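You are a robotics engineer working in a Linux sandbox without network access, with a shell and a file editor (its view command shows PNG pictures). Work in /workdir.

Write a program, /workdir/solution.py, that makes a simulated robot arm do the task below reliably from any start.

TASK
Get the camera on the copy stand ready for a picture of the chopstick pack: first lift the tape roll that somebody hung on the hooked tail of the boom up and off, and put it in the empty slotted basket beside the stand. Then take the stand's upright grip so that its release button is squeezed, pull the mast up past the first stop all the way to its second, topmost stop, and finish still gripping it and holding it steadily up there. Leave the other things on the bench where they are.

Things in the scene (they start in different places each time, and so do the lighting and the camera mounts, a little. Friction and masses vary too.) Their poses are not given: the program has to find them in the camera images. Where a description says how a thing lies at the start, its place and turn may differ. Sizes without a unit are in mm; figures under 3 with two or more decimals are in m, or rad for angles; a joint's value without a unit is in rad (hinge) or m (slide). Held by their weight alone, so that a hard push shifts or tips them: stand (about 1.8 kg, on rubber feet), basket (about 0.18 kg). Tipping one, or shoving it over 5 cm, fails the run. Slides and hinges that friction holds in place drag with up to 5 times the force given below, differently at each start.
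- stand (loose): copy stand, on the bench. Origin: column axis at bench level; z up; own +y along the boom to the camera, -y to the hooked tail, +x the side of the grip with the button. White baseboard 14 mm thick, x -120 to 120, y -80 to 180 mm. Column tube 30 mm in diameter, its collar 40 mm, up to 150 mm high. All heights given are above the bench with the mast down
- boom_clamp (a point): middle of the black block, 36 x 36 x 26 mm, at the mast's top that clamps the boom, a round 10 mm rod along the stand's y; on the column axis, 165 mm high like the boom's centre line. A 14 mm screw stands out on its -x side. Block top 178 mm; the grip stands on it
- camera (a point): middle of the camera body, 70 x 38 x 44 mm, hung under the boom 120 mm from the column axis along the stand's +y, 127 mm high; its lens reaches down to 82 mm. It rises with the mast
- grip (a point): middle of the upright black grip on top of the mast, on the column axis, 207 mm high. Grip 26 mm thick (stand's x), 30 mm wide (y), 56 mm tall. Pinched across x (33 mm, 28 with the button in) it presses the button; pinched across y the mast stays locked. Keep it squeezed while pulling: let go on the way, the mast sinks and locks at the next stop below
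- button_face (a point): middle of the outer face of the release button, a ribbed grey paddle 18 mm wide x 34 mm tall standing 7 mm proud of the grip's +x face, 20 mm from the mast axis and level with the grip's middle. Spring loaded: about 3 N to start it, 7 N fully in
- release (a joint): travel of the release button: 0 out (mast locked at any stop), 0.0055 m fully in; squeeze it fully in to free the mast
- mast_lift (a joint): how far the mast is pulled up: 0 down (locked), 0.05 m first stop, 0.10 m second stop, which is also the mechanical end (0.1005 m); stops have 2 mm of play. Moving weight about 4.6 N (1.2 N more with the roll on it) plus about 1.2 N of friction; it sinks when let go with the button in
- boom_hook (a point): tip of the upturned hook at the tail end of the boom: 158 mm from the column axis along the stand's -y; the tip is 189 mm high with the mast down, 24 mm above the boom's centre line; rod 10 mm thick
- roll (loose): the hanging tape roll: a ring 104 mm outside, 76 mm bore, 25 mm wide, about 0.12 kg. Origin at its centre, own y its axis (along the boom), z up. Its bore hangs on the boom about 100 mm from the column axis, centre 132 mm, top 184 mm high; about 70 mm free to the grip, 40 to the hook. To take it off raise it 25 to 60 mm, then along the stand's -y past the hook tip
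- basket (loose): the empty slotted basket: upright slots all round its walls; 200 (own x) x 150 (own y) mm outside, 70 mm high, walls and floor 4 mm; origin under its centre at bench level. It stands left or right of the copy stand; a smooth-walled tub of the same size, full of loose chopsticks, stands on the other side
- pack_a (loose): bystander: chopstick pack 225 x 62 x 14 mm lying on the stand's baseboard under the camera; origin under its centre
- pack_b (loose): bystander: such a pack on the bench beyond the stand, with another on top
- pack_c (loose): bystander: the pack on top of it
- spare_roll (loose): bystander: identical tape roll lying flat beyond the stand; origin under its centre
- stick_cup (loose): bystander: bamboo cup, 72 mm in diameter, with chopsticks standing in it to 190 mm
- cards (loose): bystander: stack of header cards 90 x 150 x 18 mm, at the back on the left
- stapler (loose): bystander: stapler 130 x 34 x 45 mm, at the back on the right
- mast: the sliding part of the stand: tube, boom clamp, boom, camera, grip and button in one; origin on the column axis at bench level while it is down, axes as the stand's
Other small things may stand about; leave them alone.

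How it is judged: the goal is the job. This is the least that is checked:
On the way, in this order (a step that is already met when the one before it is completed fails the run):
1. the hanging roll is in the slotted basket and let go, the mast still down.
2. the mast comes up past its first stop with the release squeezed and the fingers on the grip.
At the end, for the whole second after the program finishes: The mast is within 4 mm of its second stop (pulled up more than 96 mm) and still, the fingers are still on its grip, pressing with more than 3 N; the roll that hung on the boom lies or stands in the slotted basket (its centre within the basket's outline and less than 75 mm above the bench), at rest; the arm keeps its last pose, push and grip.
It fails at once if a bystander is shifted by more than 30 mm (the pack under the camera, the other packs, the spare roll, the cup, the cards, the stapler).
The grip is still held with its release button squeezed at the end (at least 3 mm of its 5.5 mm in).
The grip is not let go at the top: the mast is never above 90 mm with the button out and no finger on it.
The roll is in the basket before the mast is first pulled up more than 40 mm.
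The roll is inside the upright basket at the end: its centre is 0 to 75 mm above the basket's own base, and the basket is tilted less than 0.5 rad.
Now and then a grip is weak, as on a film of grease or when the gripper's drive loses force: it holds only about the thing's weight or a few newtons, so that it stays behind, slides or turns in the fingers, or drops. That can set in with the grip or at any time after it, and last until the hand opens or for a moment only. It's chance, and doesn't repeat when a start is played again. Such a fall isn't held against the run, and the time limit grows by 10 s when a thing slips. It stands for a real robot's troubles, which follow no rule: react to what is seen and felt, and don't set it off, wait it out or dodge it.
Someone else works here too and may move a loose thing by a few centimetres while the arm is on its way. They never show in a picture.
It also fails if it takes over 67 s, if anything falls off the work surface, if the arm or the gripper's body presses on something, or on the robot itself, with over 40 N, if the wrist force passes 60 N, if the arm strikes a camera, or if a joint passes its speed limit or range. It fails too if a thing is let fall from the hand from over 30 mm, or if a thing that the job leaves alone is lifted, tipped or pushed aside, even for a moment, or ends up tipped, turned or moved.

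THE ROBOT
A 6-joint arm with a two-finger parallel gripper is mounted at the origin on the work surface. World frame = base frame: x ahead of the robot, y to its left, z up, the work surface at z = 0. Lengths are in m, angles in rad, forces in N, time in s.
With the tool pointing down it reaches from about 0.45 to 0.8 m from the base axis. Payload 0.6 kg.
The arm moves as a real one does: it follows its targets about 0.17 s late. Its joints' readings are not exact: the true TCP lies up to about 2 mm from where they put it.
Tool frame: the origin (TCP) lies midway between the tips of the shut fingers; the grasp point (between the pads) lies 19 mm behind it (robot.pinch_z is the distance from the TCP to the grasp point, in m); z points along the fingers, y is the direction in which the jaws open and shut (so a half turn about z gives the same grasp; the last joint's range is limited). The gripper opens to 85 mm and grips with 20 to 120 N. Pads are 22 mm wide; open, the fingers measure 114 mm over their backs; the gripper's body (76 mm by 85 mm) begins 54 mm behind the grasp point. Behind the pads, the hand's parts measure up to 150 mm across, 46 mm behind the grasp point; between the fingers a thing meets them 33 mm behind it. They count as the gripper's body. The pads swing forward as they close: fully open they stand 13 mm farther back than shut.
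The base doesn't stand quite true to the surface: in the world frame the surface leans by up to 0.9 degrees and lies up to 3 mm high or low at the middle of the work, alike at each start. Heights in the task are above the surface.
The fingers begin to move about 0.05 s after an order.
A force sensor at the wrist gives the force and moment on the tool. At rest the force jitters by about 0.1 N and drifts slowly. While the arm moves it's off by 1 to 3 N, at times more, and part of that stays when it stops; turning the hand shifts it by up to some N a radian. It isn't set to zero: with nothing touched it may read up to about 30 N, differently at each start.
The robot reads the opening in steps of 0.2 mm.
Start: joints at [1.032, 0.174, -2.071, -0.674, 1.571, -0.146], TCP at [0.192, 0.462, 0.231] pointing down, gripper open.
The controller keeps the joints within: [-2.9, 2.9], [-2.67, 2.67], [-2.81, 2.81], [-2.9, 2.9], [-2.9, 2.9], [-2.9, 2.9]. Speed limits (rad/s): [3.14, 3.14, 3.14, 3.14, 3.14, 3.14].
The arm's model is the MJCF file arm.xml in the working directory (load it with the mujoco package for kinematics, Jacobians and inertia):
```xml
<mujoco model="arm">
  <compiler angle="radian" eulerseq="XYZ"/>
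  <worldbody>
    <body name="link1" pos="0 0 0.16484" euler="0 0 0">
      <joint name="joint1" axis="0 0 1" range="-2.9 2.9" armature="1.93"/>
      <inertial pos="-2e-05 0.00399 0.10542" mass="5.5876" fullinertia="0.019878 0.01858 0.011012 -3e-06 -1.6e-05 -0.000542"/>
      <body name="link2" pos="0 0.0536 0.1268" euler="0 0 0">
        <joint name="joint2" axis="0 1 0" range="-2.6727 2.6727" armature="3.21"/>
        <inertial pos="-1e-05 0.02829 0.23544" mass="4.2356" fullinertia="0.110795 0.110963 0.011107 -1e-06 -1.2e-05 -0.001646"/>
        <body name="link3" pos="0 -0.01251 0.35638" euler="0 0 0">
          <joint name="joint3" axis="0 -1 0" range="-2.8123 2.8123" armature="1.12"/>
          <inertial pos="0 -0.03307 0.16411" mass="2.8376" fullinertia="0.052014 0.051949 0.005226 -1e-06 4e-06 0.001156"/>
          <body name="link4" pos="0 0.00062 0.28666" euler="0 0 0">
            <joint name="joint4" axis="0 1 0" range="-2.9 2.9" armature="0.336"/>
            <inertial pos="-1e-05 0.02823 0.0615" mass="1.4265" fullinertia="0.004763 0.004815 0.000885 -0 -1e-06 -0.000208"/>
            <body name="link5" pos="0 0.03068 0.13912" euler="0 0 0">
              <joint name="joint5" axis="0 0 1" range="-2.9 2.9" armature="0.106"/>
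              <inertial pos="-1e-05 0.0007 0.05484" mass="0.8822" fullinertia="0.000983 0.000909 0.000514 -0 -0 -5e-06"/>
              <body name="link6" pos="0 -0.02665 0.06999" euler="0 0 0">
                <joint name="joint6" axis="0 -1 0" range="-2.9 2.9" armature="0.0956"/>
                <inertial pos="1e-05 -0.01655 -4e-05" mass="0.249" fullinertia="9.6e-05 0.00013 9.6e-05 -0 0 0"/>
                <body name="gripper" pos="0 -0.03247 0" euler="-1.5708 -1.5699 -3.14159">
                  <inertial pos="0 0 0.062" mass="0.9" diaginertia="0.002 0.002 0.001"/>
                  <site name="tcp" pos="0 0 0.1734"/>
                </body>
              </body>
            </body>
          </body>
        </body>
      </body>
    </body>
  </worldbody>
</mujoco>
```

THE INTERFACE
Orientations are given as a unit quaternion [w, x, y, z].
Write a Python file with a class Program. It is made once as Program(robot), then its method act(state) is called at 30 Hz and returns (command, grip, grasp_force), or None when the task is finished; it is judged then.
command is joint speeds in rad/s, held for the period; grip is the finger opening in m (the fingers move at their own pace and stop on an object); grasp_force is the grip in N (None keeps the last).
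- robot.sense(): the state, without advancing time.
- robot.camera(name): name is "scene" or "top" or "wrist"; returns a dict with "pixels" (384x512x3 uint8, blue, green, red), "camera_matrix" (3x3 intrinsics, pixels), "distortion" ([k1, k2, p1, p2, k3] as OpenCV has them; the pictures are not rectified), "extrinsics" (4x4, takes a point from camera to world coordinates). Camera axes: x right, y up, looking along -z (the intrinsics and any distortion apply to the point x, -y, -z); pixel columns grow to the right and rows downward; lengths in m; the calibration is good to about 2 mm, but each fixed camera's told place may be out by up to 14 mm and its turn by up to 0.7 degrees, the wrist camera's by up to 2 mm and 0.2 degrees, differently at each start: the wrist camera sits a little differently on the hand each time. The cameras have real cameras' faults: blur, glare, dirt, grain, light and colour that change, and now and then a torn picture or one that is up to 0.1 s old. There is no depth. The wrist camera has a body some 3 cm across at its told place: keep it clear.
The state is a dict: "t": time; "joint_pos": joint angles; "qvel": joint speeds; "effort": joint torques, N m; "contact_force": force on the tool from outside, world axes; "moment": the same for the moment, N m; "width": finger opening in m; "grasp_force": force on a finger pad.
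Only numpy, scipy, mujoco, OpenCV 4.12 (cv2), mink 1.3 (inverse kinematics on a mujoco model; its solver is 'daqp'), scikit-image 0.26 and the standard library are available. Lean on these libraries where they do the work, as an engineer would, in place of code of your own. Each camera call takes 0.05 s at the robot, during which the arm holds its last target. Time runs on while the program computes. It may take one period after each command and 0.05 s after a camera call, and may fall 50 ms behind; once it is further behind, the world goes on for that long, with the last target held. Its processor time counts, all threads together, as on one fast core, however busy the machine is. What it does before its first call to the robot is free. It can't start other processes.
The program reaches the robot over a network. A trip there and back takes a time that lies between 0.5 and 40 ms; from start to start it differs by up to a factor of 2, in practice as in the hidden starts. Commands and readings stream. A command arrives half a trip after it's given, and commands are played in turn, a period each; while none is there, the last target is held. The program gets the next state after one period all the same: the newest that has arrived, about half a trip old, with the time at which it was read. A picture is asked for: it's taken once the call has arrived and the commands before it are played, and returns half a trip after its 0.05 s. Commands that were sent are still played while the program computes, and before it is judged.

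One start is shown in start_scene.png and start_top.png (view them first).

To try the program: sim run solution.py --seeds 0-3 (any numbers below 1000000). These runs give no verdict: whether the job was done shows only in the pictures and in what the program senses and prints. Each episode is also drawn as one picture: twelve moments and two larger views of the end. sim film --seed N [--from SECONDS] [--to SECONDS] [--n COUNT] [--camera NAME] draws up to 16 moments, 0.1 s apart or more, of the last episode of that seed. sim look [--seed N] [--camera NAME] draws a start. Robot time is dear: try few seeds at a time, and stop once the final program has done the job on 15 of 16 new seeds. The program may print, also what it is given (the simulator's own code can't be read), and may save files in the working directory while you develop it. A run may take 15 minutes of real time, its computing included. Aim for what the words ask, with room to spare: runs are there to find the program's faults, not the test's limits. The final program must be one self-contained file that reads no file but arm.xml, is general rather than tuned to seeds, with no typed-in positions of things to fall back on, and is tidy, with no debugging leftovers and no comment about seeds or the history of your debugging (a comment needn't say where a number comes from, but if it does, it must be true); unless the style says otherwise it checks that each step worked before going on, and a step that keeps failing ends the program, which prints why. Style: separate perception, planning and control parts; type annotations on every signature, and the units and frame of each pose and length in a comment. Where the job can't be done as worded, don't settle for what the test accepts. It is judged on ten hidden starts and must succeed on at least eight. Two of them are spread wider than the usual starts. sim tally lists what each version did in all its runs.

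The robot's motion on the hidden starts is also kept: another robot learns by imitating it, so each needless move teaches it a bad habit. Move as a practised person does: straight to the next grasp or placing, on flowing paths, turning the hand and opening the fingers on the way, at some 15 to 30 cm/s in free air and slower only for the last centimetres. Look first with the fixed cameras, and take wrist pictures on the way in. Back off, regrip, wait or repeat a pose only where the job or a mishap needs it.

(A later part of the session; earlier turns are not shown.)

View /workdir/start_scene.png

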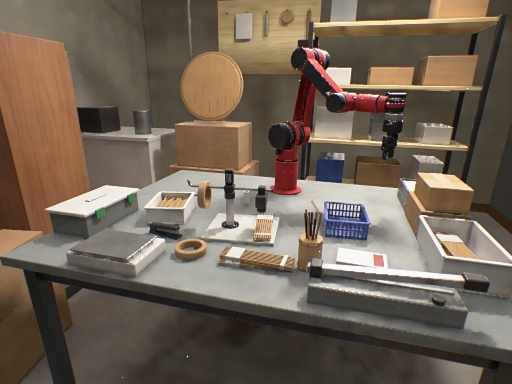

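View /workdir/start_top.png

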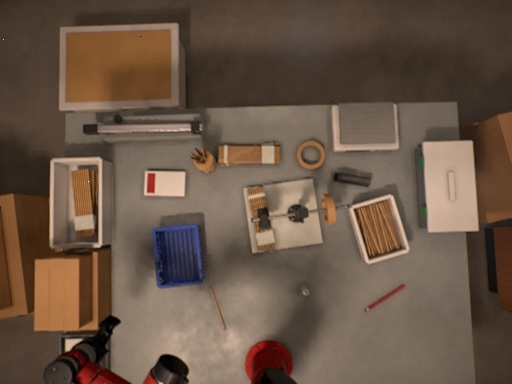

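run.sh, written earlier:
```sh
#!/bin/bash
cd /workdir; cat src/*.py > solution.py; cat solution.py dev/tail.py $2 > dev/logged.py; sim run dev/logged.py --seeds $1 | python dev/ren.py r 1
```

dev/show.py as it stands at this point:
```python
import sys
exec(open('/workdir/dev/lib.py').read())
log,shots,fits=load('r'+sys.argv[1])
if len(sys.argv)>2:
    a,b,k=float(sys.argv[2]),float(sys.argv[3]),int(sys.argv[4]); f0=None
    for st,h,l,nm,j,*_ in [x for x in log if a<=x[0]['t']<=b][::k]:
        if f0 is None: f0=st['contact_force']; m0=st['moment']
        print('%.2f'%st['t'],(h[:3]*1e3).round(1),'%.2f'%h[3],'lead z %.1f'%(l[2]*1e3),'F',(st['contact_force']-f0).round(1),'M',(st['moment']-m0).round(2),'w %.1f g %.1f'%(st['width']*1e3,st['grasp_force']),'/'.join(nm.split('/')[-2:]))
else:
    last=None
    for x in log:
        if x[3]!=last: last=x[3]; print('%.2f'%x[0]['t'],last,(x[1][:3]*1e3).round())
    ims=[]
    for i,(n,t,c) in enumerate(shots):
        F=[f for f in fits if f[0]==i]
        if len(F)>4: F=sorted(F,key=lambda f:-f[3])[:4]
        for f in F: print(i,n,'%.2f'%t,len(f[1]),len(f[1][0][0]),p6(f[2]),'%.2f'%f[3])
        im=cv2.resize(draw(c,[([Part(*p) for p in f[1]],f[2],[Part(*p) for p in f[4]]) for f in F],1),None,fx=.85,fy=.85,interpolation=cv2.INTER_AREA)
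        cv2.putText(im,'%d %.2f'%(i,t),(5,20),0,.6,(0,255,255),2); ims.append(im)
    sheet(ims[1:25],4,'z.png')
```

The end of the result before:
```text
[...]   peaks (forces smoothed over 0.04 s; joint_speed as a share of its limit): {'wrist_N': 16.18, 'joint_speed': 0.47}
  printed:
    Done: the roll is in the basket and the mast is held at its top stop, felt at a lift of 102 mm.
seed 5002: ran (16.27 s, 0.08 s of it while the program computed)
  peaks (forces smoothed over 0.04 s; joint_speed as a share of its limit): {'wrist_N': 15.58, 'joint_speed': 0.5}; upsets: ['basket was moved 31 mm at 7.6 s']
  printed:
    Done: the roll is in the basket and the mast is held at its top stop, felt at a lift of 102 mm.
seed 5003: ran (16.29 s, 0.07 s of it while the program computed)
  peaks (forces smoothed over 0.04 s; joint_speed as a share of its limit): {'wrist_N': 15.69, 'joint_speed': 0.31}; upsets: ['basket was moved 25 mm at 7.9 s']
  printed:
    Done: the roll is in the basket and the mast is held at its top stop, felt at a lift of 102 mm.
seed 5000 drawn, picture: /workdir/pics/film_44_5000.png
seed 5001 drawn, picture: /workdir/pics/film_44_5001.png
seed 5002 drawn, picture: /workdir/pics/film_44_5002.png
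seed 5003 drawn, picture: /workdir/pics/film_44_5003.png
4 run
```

```bash
cd /workdir; sim run solution.py --seeds 5004-5009 | grep -v drawn
```

View /workdir/pics/film_44_5002.png

```text
seed 5004: ran (17.62 s, 0.07 s of it while the program computed)
  peaks (forces smoothed over 0.04 s; joint_speed as a share of its limit): {'wrist_N': 14.86, 'joint_speed': 0.25}
  printed:
    Done: the roll is in the basket and the mast is held at its top stop, felt at a lift of 101 mm.
seed 5005: ran (14.27 s, 0.07 s of it while the program computed)
  peaks (forces smoothed over 0.04 s; joint_speed as a share of its limit): {'wrist_N': 11.73, 'joint_speed': 0.28}
  printed:
    Done: the roll is in the basket and the mast is held at its top stop, felt at a lift of 101 mm.
seed 5006: ran (14.11 s, 0.07 s of it while the program computed)
  peaks (forces smoothed over 0.04 s; joint_speed as a share of its limit): {'wrist_N': 15.77, 'joint_speed': 0.28}
  printed:
    Done: the roll is in the basket and the mast is held at its top stop, felt at a lift of 102 mm.
seed 5007: ran (17.56 s, 0.07 s of it while the program computed)
  peaks (forces smoothed over 0.04 s; joint_speed as a share of its limit): {'wrist_N': 13.61, 'joint_speed': 0.45}
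  printed:
    Done: the roll is in the basket and the mast is held at its top stop, felt at a lift of 101 mm.
seed 5008: ran (18.47 s, 0.07 s of it while the program computed)
  peaks (forces smoothed over 0.04 s; joint_speed as a share of its limit): {'wrist_N': 16.64, 'joint_speed': 0.39}
  printed:
    At 4.8 s the roll slid in the fingers; trying again.
    Done: the roll is in the basket and the mast is held at its top stop, felt at a lift of 102 mm.
seed 5009: ran (16.81 s, 0.07 s of it while the program computed)
  peaks (forces smoothed over 0.04 s; joint_speed as a share of its limit): {'wrist_N': 14.71, 'joint_speed': 0.33}; upsets: ['basket was moved 29 mm at 7.7 s']
  printed:
    Done: the roll is in the basket and the mast is held at its top stop, felt at a lift of 103 mm.
6 run
```

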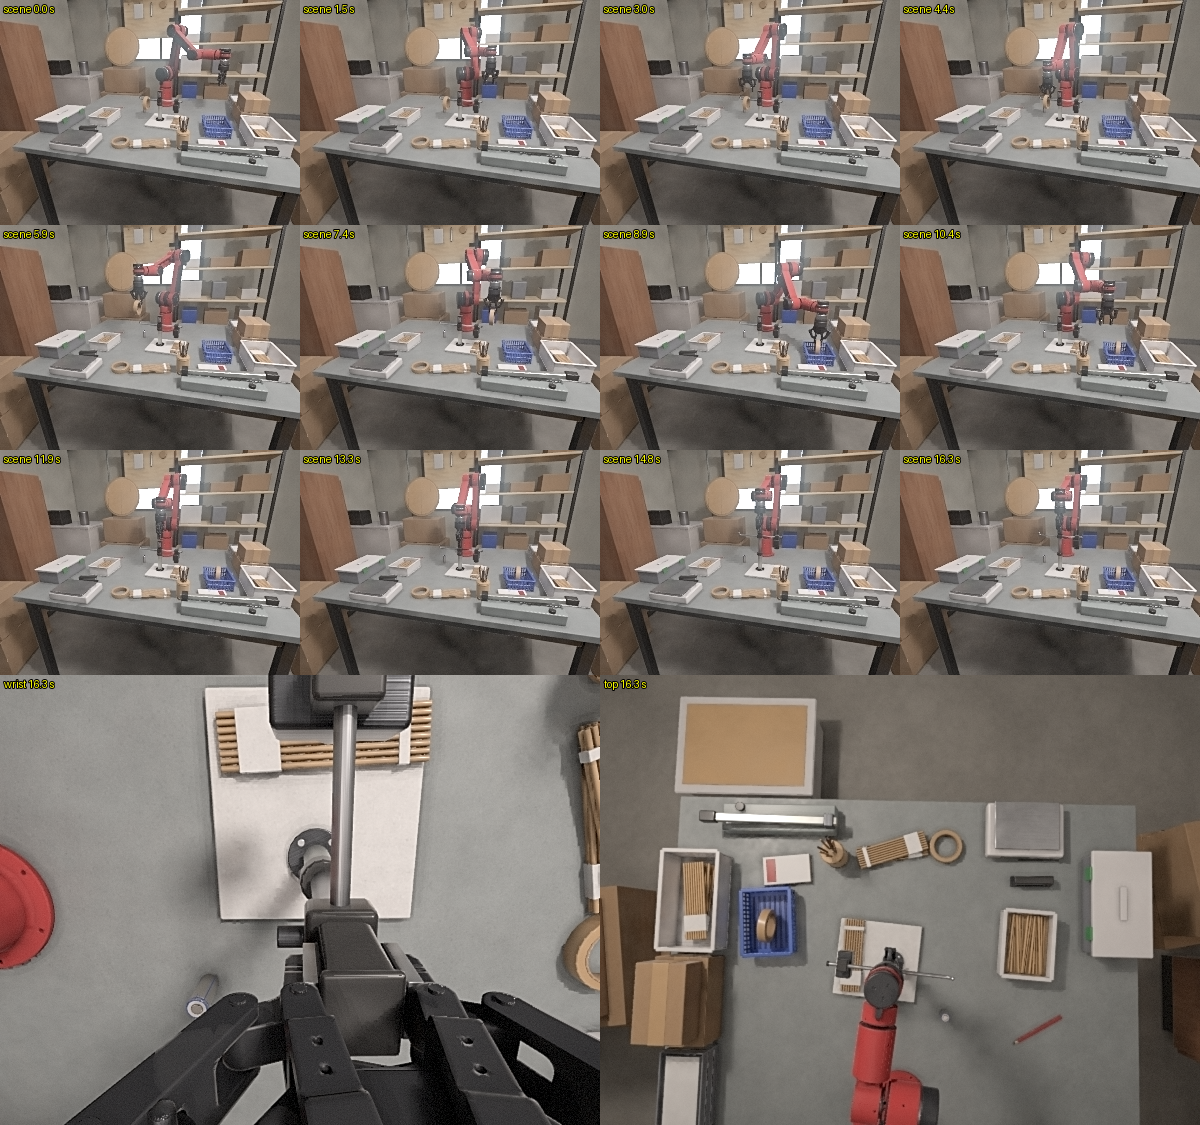

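```bash
cd /workdir; sim film --seed 5008 --from 4.0 --to 9.5 --n 16 --camera wrist | tee /tmp/o; cp $(grep -o '/workdir/pics/[^ ]*png' /tmp/o) pics/f.png
```

View /workdir/pics/f.png

```text
picture: /workdir/pics/part_1_5008.png
```

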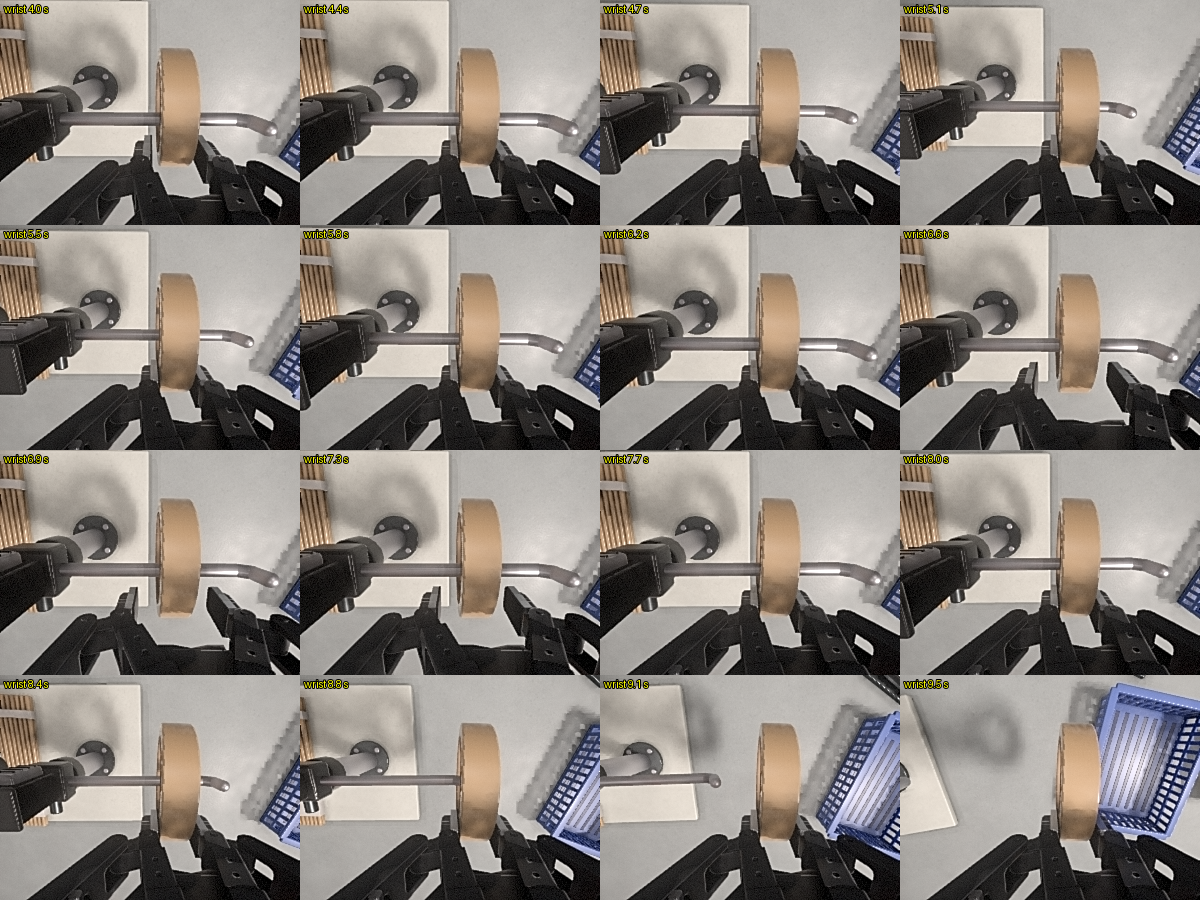

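```bash
cd /workdir; dev/run.sh 5008-5008; python dev/show.py 5008 | grep wrist | head -14
cat > dev/t13.py <<'E'
exec(open('dev/lib.py').read())
import os
for fn in sorted(glob.glob('data/r*.pkl')):
    n=os.path.basename(fn)[:-4]; log,shots,fits=load(n); H=[]
    for x in log:
        if x[5] is not None and (not H or not np.allclose(H[-1],x[5][:3,3])): H.append(x[5][:3,3])
    print(n,*[(h*1e3).round(1) for h in H[:5]])
log,shots,fits=load('r5008'); ims=[]
for i in (3,4,5,6):
    c=shots[i][2]; ims+=[draw(c,[([Part(*p) for p in f[1]],f[2],[Part(*p) for p in f[4]]) for f in fits if f[0]==i],1),cv2.cvtColor(np.clip(View(c,True).cues[TAN]*70+40,0,255).astype(np.uint8),8)]
sheet(ims,4,'z.png')
E
python dev/t13.py
```

View /workdir/pics/z.png

```text
seed 5008: ran (15.75 s, 0.05 s of it while the program computed)
  peaks (forces smoothed over 0.04 s; joint_speed as a share of its limit): {'wrist_N': 16.57, 'joint_speed': 0.42}
  printed:
    Done: the roll is in the basket and the mast is held at its top stop, felt at a lift of 102 mm.
    drift in last 0.70 s [ 0.4 -0.3 -0.2] w 0.0268 pull 11.4
seed 5008 drawn, picture: /workdir/pics/film_51_5008.png
1 run
3 wrist 2.27 13 4 [442.2  16.7  -2.3  -0.3  -0.7  18.4] 0.79
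3 wrist 2.27 1 72 [475.6 -85.9 126.7  -1.5   3.   17.8] 0.73
4 wrist 3.06 13 4 [442.9  18.1  -0.8  -0.6  -0.1  18.6] 0.83
4 wrist 3.06 1 72 [474.9 -81.4 129.6  -1.    1.1  19. ] 0.92
5 wrist 4.76 1 72 [475.8 -84.5 160.3  -1.3   2.5  19.5] 0.66
5 wrist 4.76 1 72 [477.1 -86.1 149.   -0.8   1.2  19.8] 0.57
5 wrist 4.76 1 72 [477.5 -86.4 146.2  -0.8   1.1  19.4] 0.55
6 wrist 5.86 1 72 [ 511.1 -240.3  170.    -1.1    2.9   13.3] 0.82
6 wrist 5.86 1 12 [ 519.7 -406.3   -1.7   -0.     0.    -3.8] 0.81
7 wrist 6.42 1 72 [ 518.3 -382.2  150.8   -0.5    3.2    1. ] 0.93
7 wrist 6.42 1 12 [ 521.3 -407.5   -4.1   -0.1   -0.    -1.4] 0.48
8 wrist 6.52 1 72 [ 517.  -396.2  133.    -0.1    3.    -0.4] 0.93
8 wrist 6.52 1 12 [ 516.6 -404.8   -3.5   -0.1    0.    -3.2] 1.00
9 wrist 8.35 1 12 [ 523.9 -405.6   -2.8   -0.1    0.    -2.9] 0.95
r0 [27.5 -0.2 17.1] [27.7 -0.7 17.9] [-1.2 -0.3 25.2] [ 3.8 -0.1 24.4] [ 3.4 -0.1 24.9]
r100 [27.6 -0.5 17.1] [28.6 -1.  18.2] [28.4 -0.9 18.5] [28.7 -0.9 18. ]
r11 [27.4 -0.4 17.2] [28.1 -0.8 19.6] [28.2 -0.7 19.3] [27.5 -0.1 21. ]
r116 [27.6 -0.7 17.3] [28.6 -1.6 16.8] [28.5 -1.6 16.9] [28.  -1.4 18. ]
r13 [27.6 -0.5 17.1] [28.1 -0.3 17. ]
r14 [27.6 -0.5 17.1] [28.5 -1.4 16.6] [28.5 -1.2 16.5]
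r15 [27.5 -0.5 17.2] [29.  -1.5 17.6] [29.4 -2.  16.5] [28.9 -1.3 18.5]
r162 [27.6 -0.5 17.1] [28.8 -2.1 17.7] [ -1.6 -44.4  -3.9] [ -1.8 -46.3  -2. ] [ -1.8 -46.5  -1.4]
r164 [27.4 -0.2 17.1] [28.1 -0.2 15.6] [27.8 -0.1 16.1] [28.  -0.1 16. ]
r168 [28.1 -0.6 17. ] [28.4  0.2 17.3] [29.1  0.3 18.9] [28.1  0.6 17.6]
r17 [27.4 -0.5 17.3] [27.6 -1.6 18.4] [27.6 -1.6 18.3] [27.1 -1.7 19. ]
r2 [27.6  0.  16.9] [28.2 -0.8 16.6] [27.2 -0.4 18.5] [28.7 -1.3 16.2] [28.6 -0.8 16.2]
r4 [27.5 -0.5 16.8] [28.2 -1.2 18.4] [28.  -1.2 18.2] [27.8 -1.1 18.2] [27.7 -0.9 18.5]
r5 [27.8 -0.4 16.8] [28.1 -0.9 15.2] [27.7 -0.7 15.8] [27.6 -0.7 15.7]
r5008 [27.8 -0.7 17.2] [28.3  0.1 16.5] [28.2  0.6 16.3] [28.   1.1 17. ] [27.7  1.4 17.6]
r6 [27.8 -0.6 17. ] [29.2  1.7 15.9] [26.6  2.4 19.2] [29.2  2.1 16. ] [27.9  2.6 18.5]
r7 [27.5 -0.2 16.9] [28.3 -1.4 16.4] [28.1 -1.3 16.8] [28.3 -1.1 17.2]
r8 [27.6 -0.7 17.2] [28.3 -1.3 17.9] [-0.6 44.4  0.7] [-1.6 44.   0.6] [-1.7 43.9  0.4]
r9 [27.6 -0.6 17.2] [26.8 -3.8 46.4] [27.6 -0.8 17.2] [34.4 -0.1 18.1] [34.5  0.  18.2]
rdrop8 [27.6 -0.7 17.2] [28.3 -1.3 17.9] [-0.6 44.4  0.7] [-1.6 44.   0.6] [-1.7 43.9  0.4]
rlost13 [27.6 -0.5 17.1] [28.1 -0.3 17. ]
rtub162 [27.6 -0.6 17.1] [28.6 -1.5 18. ]
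```

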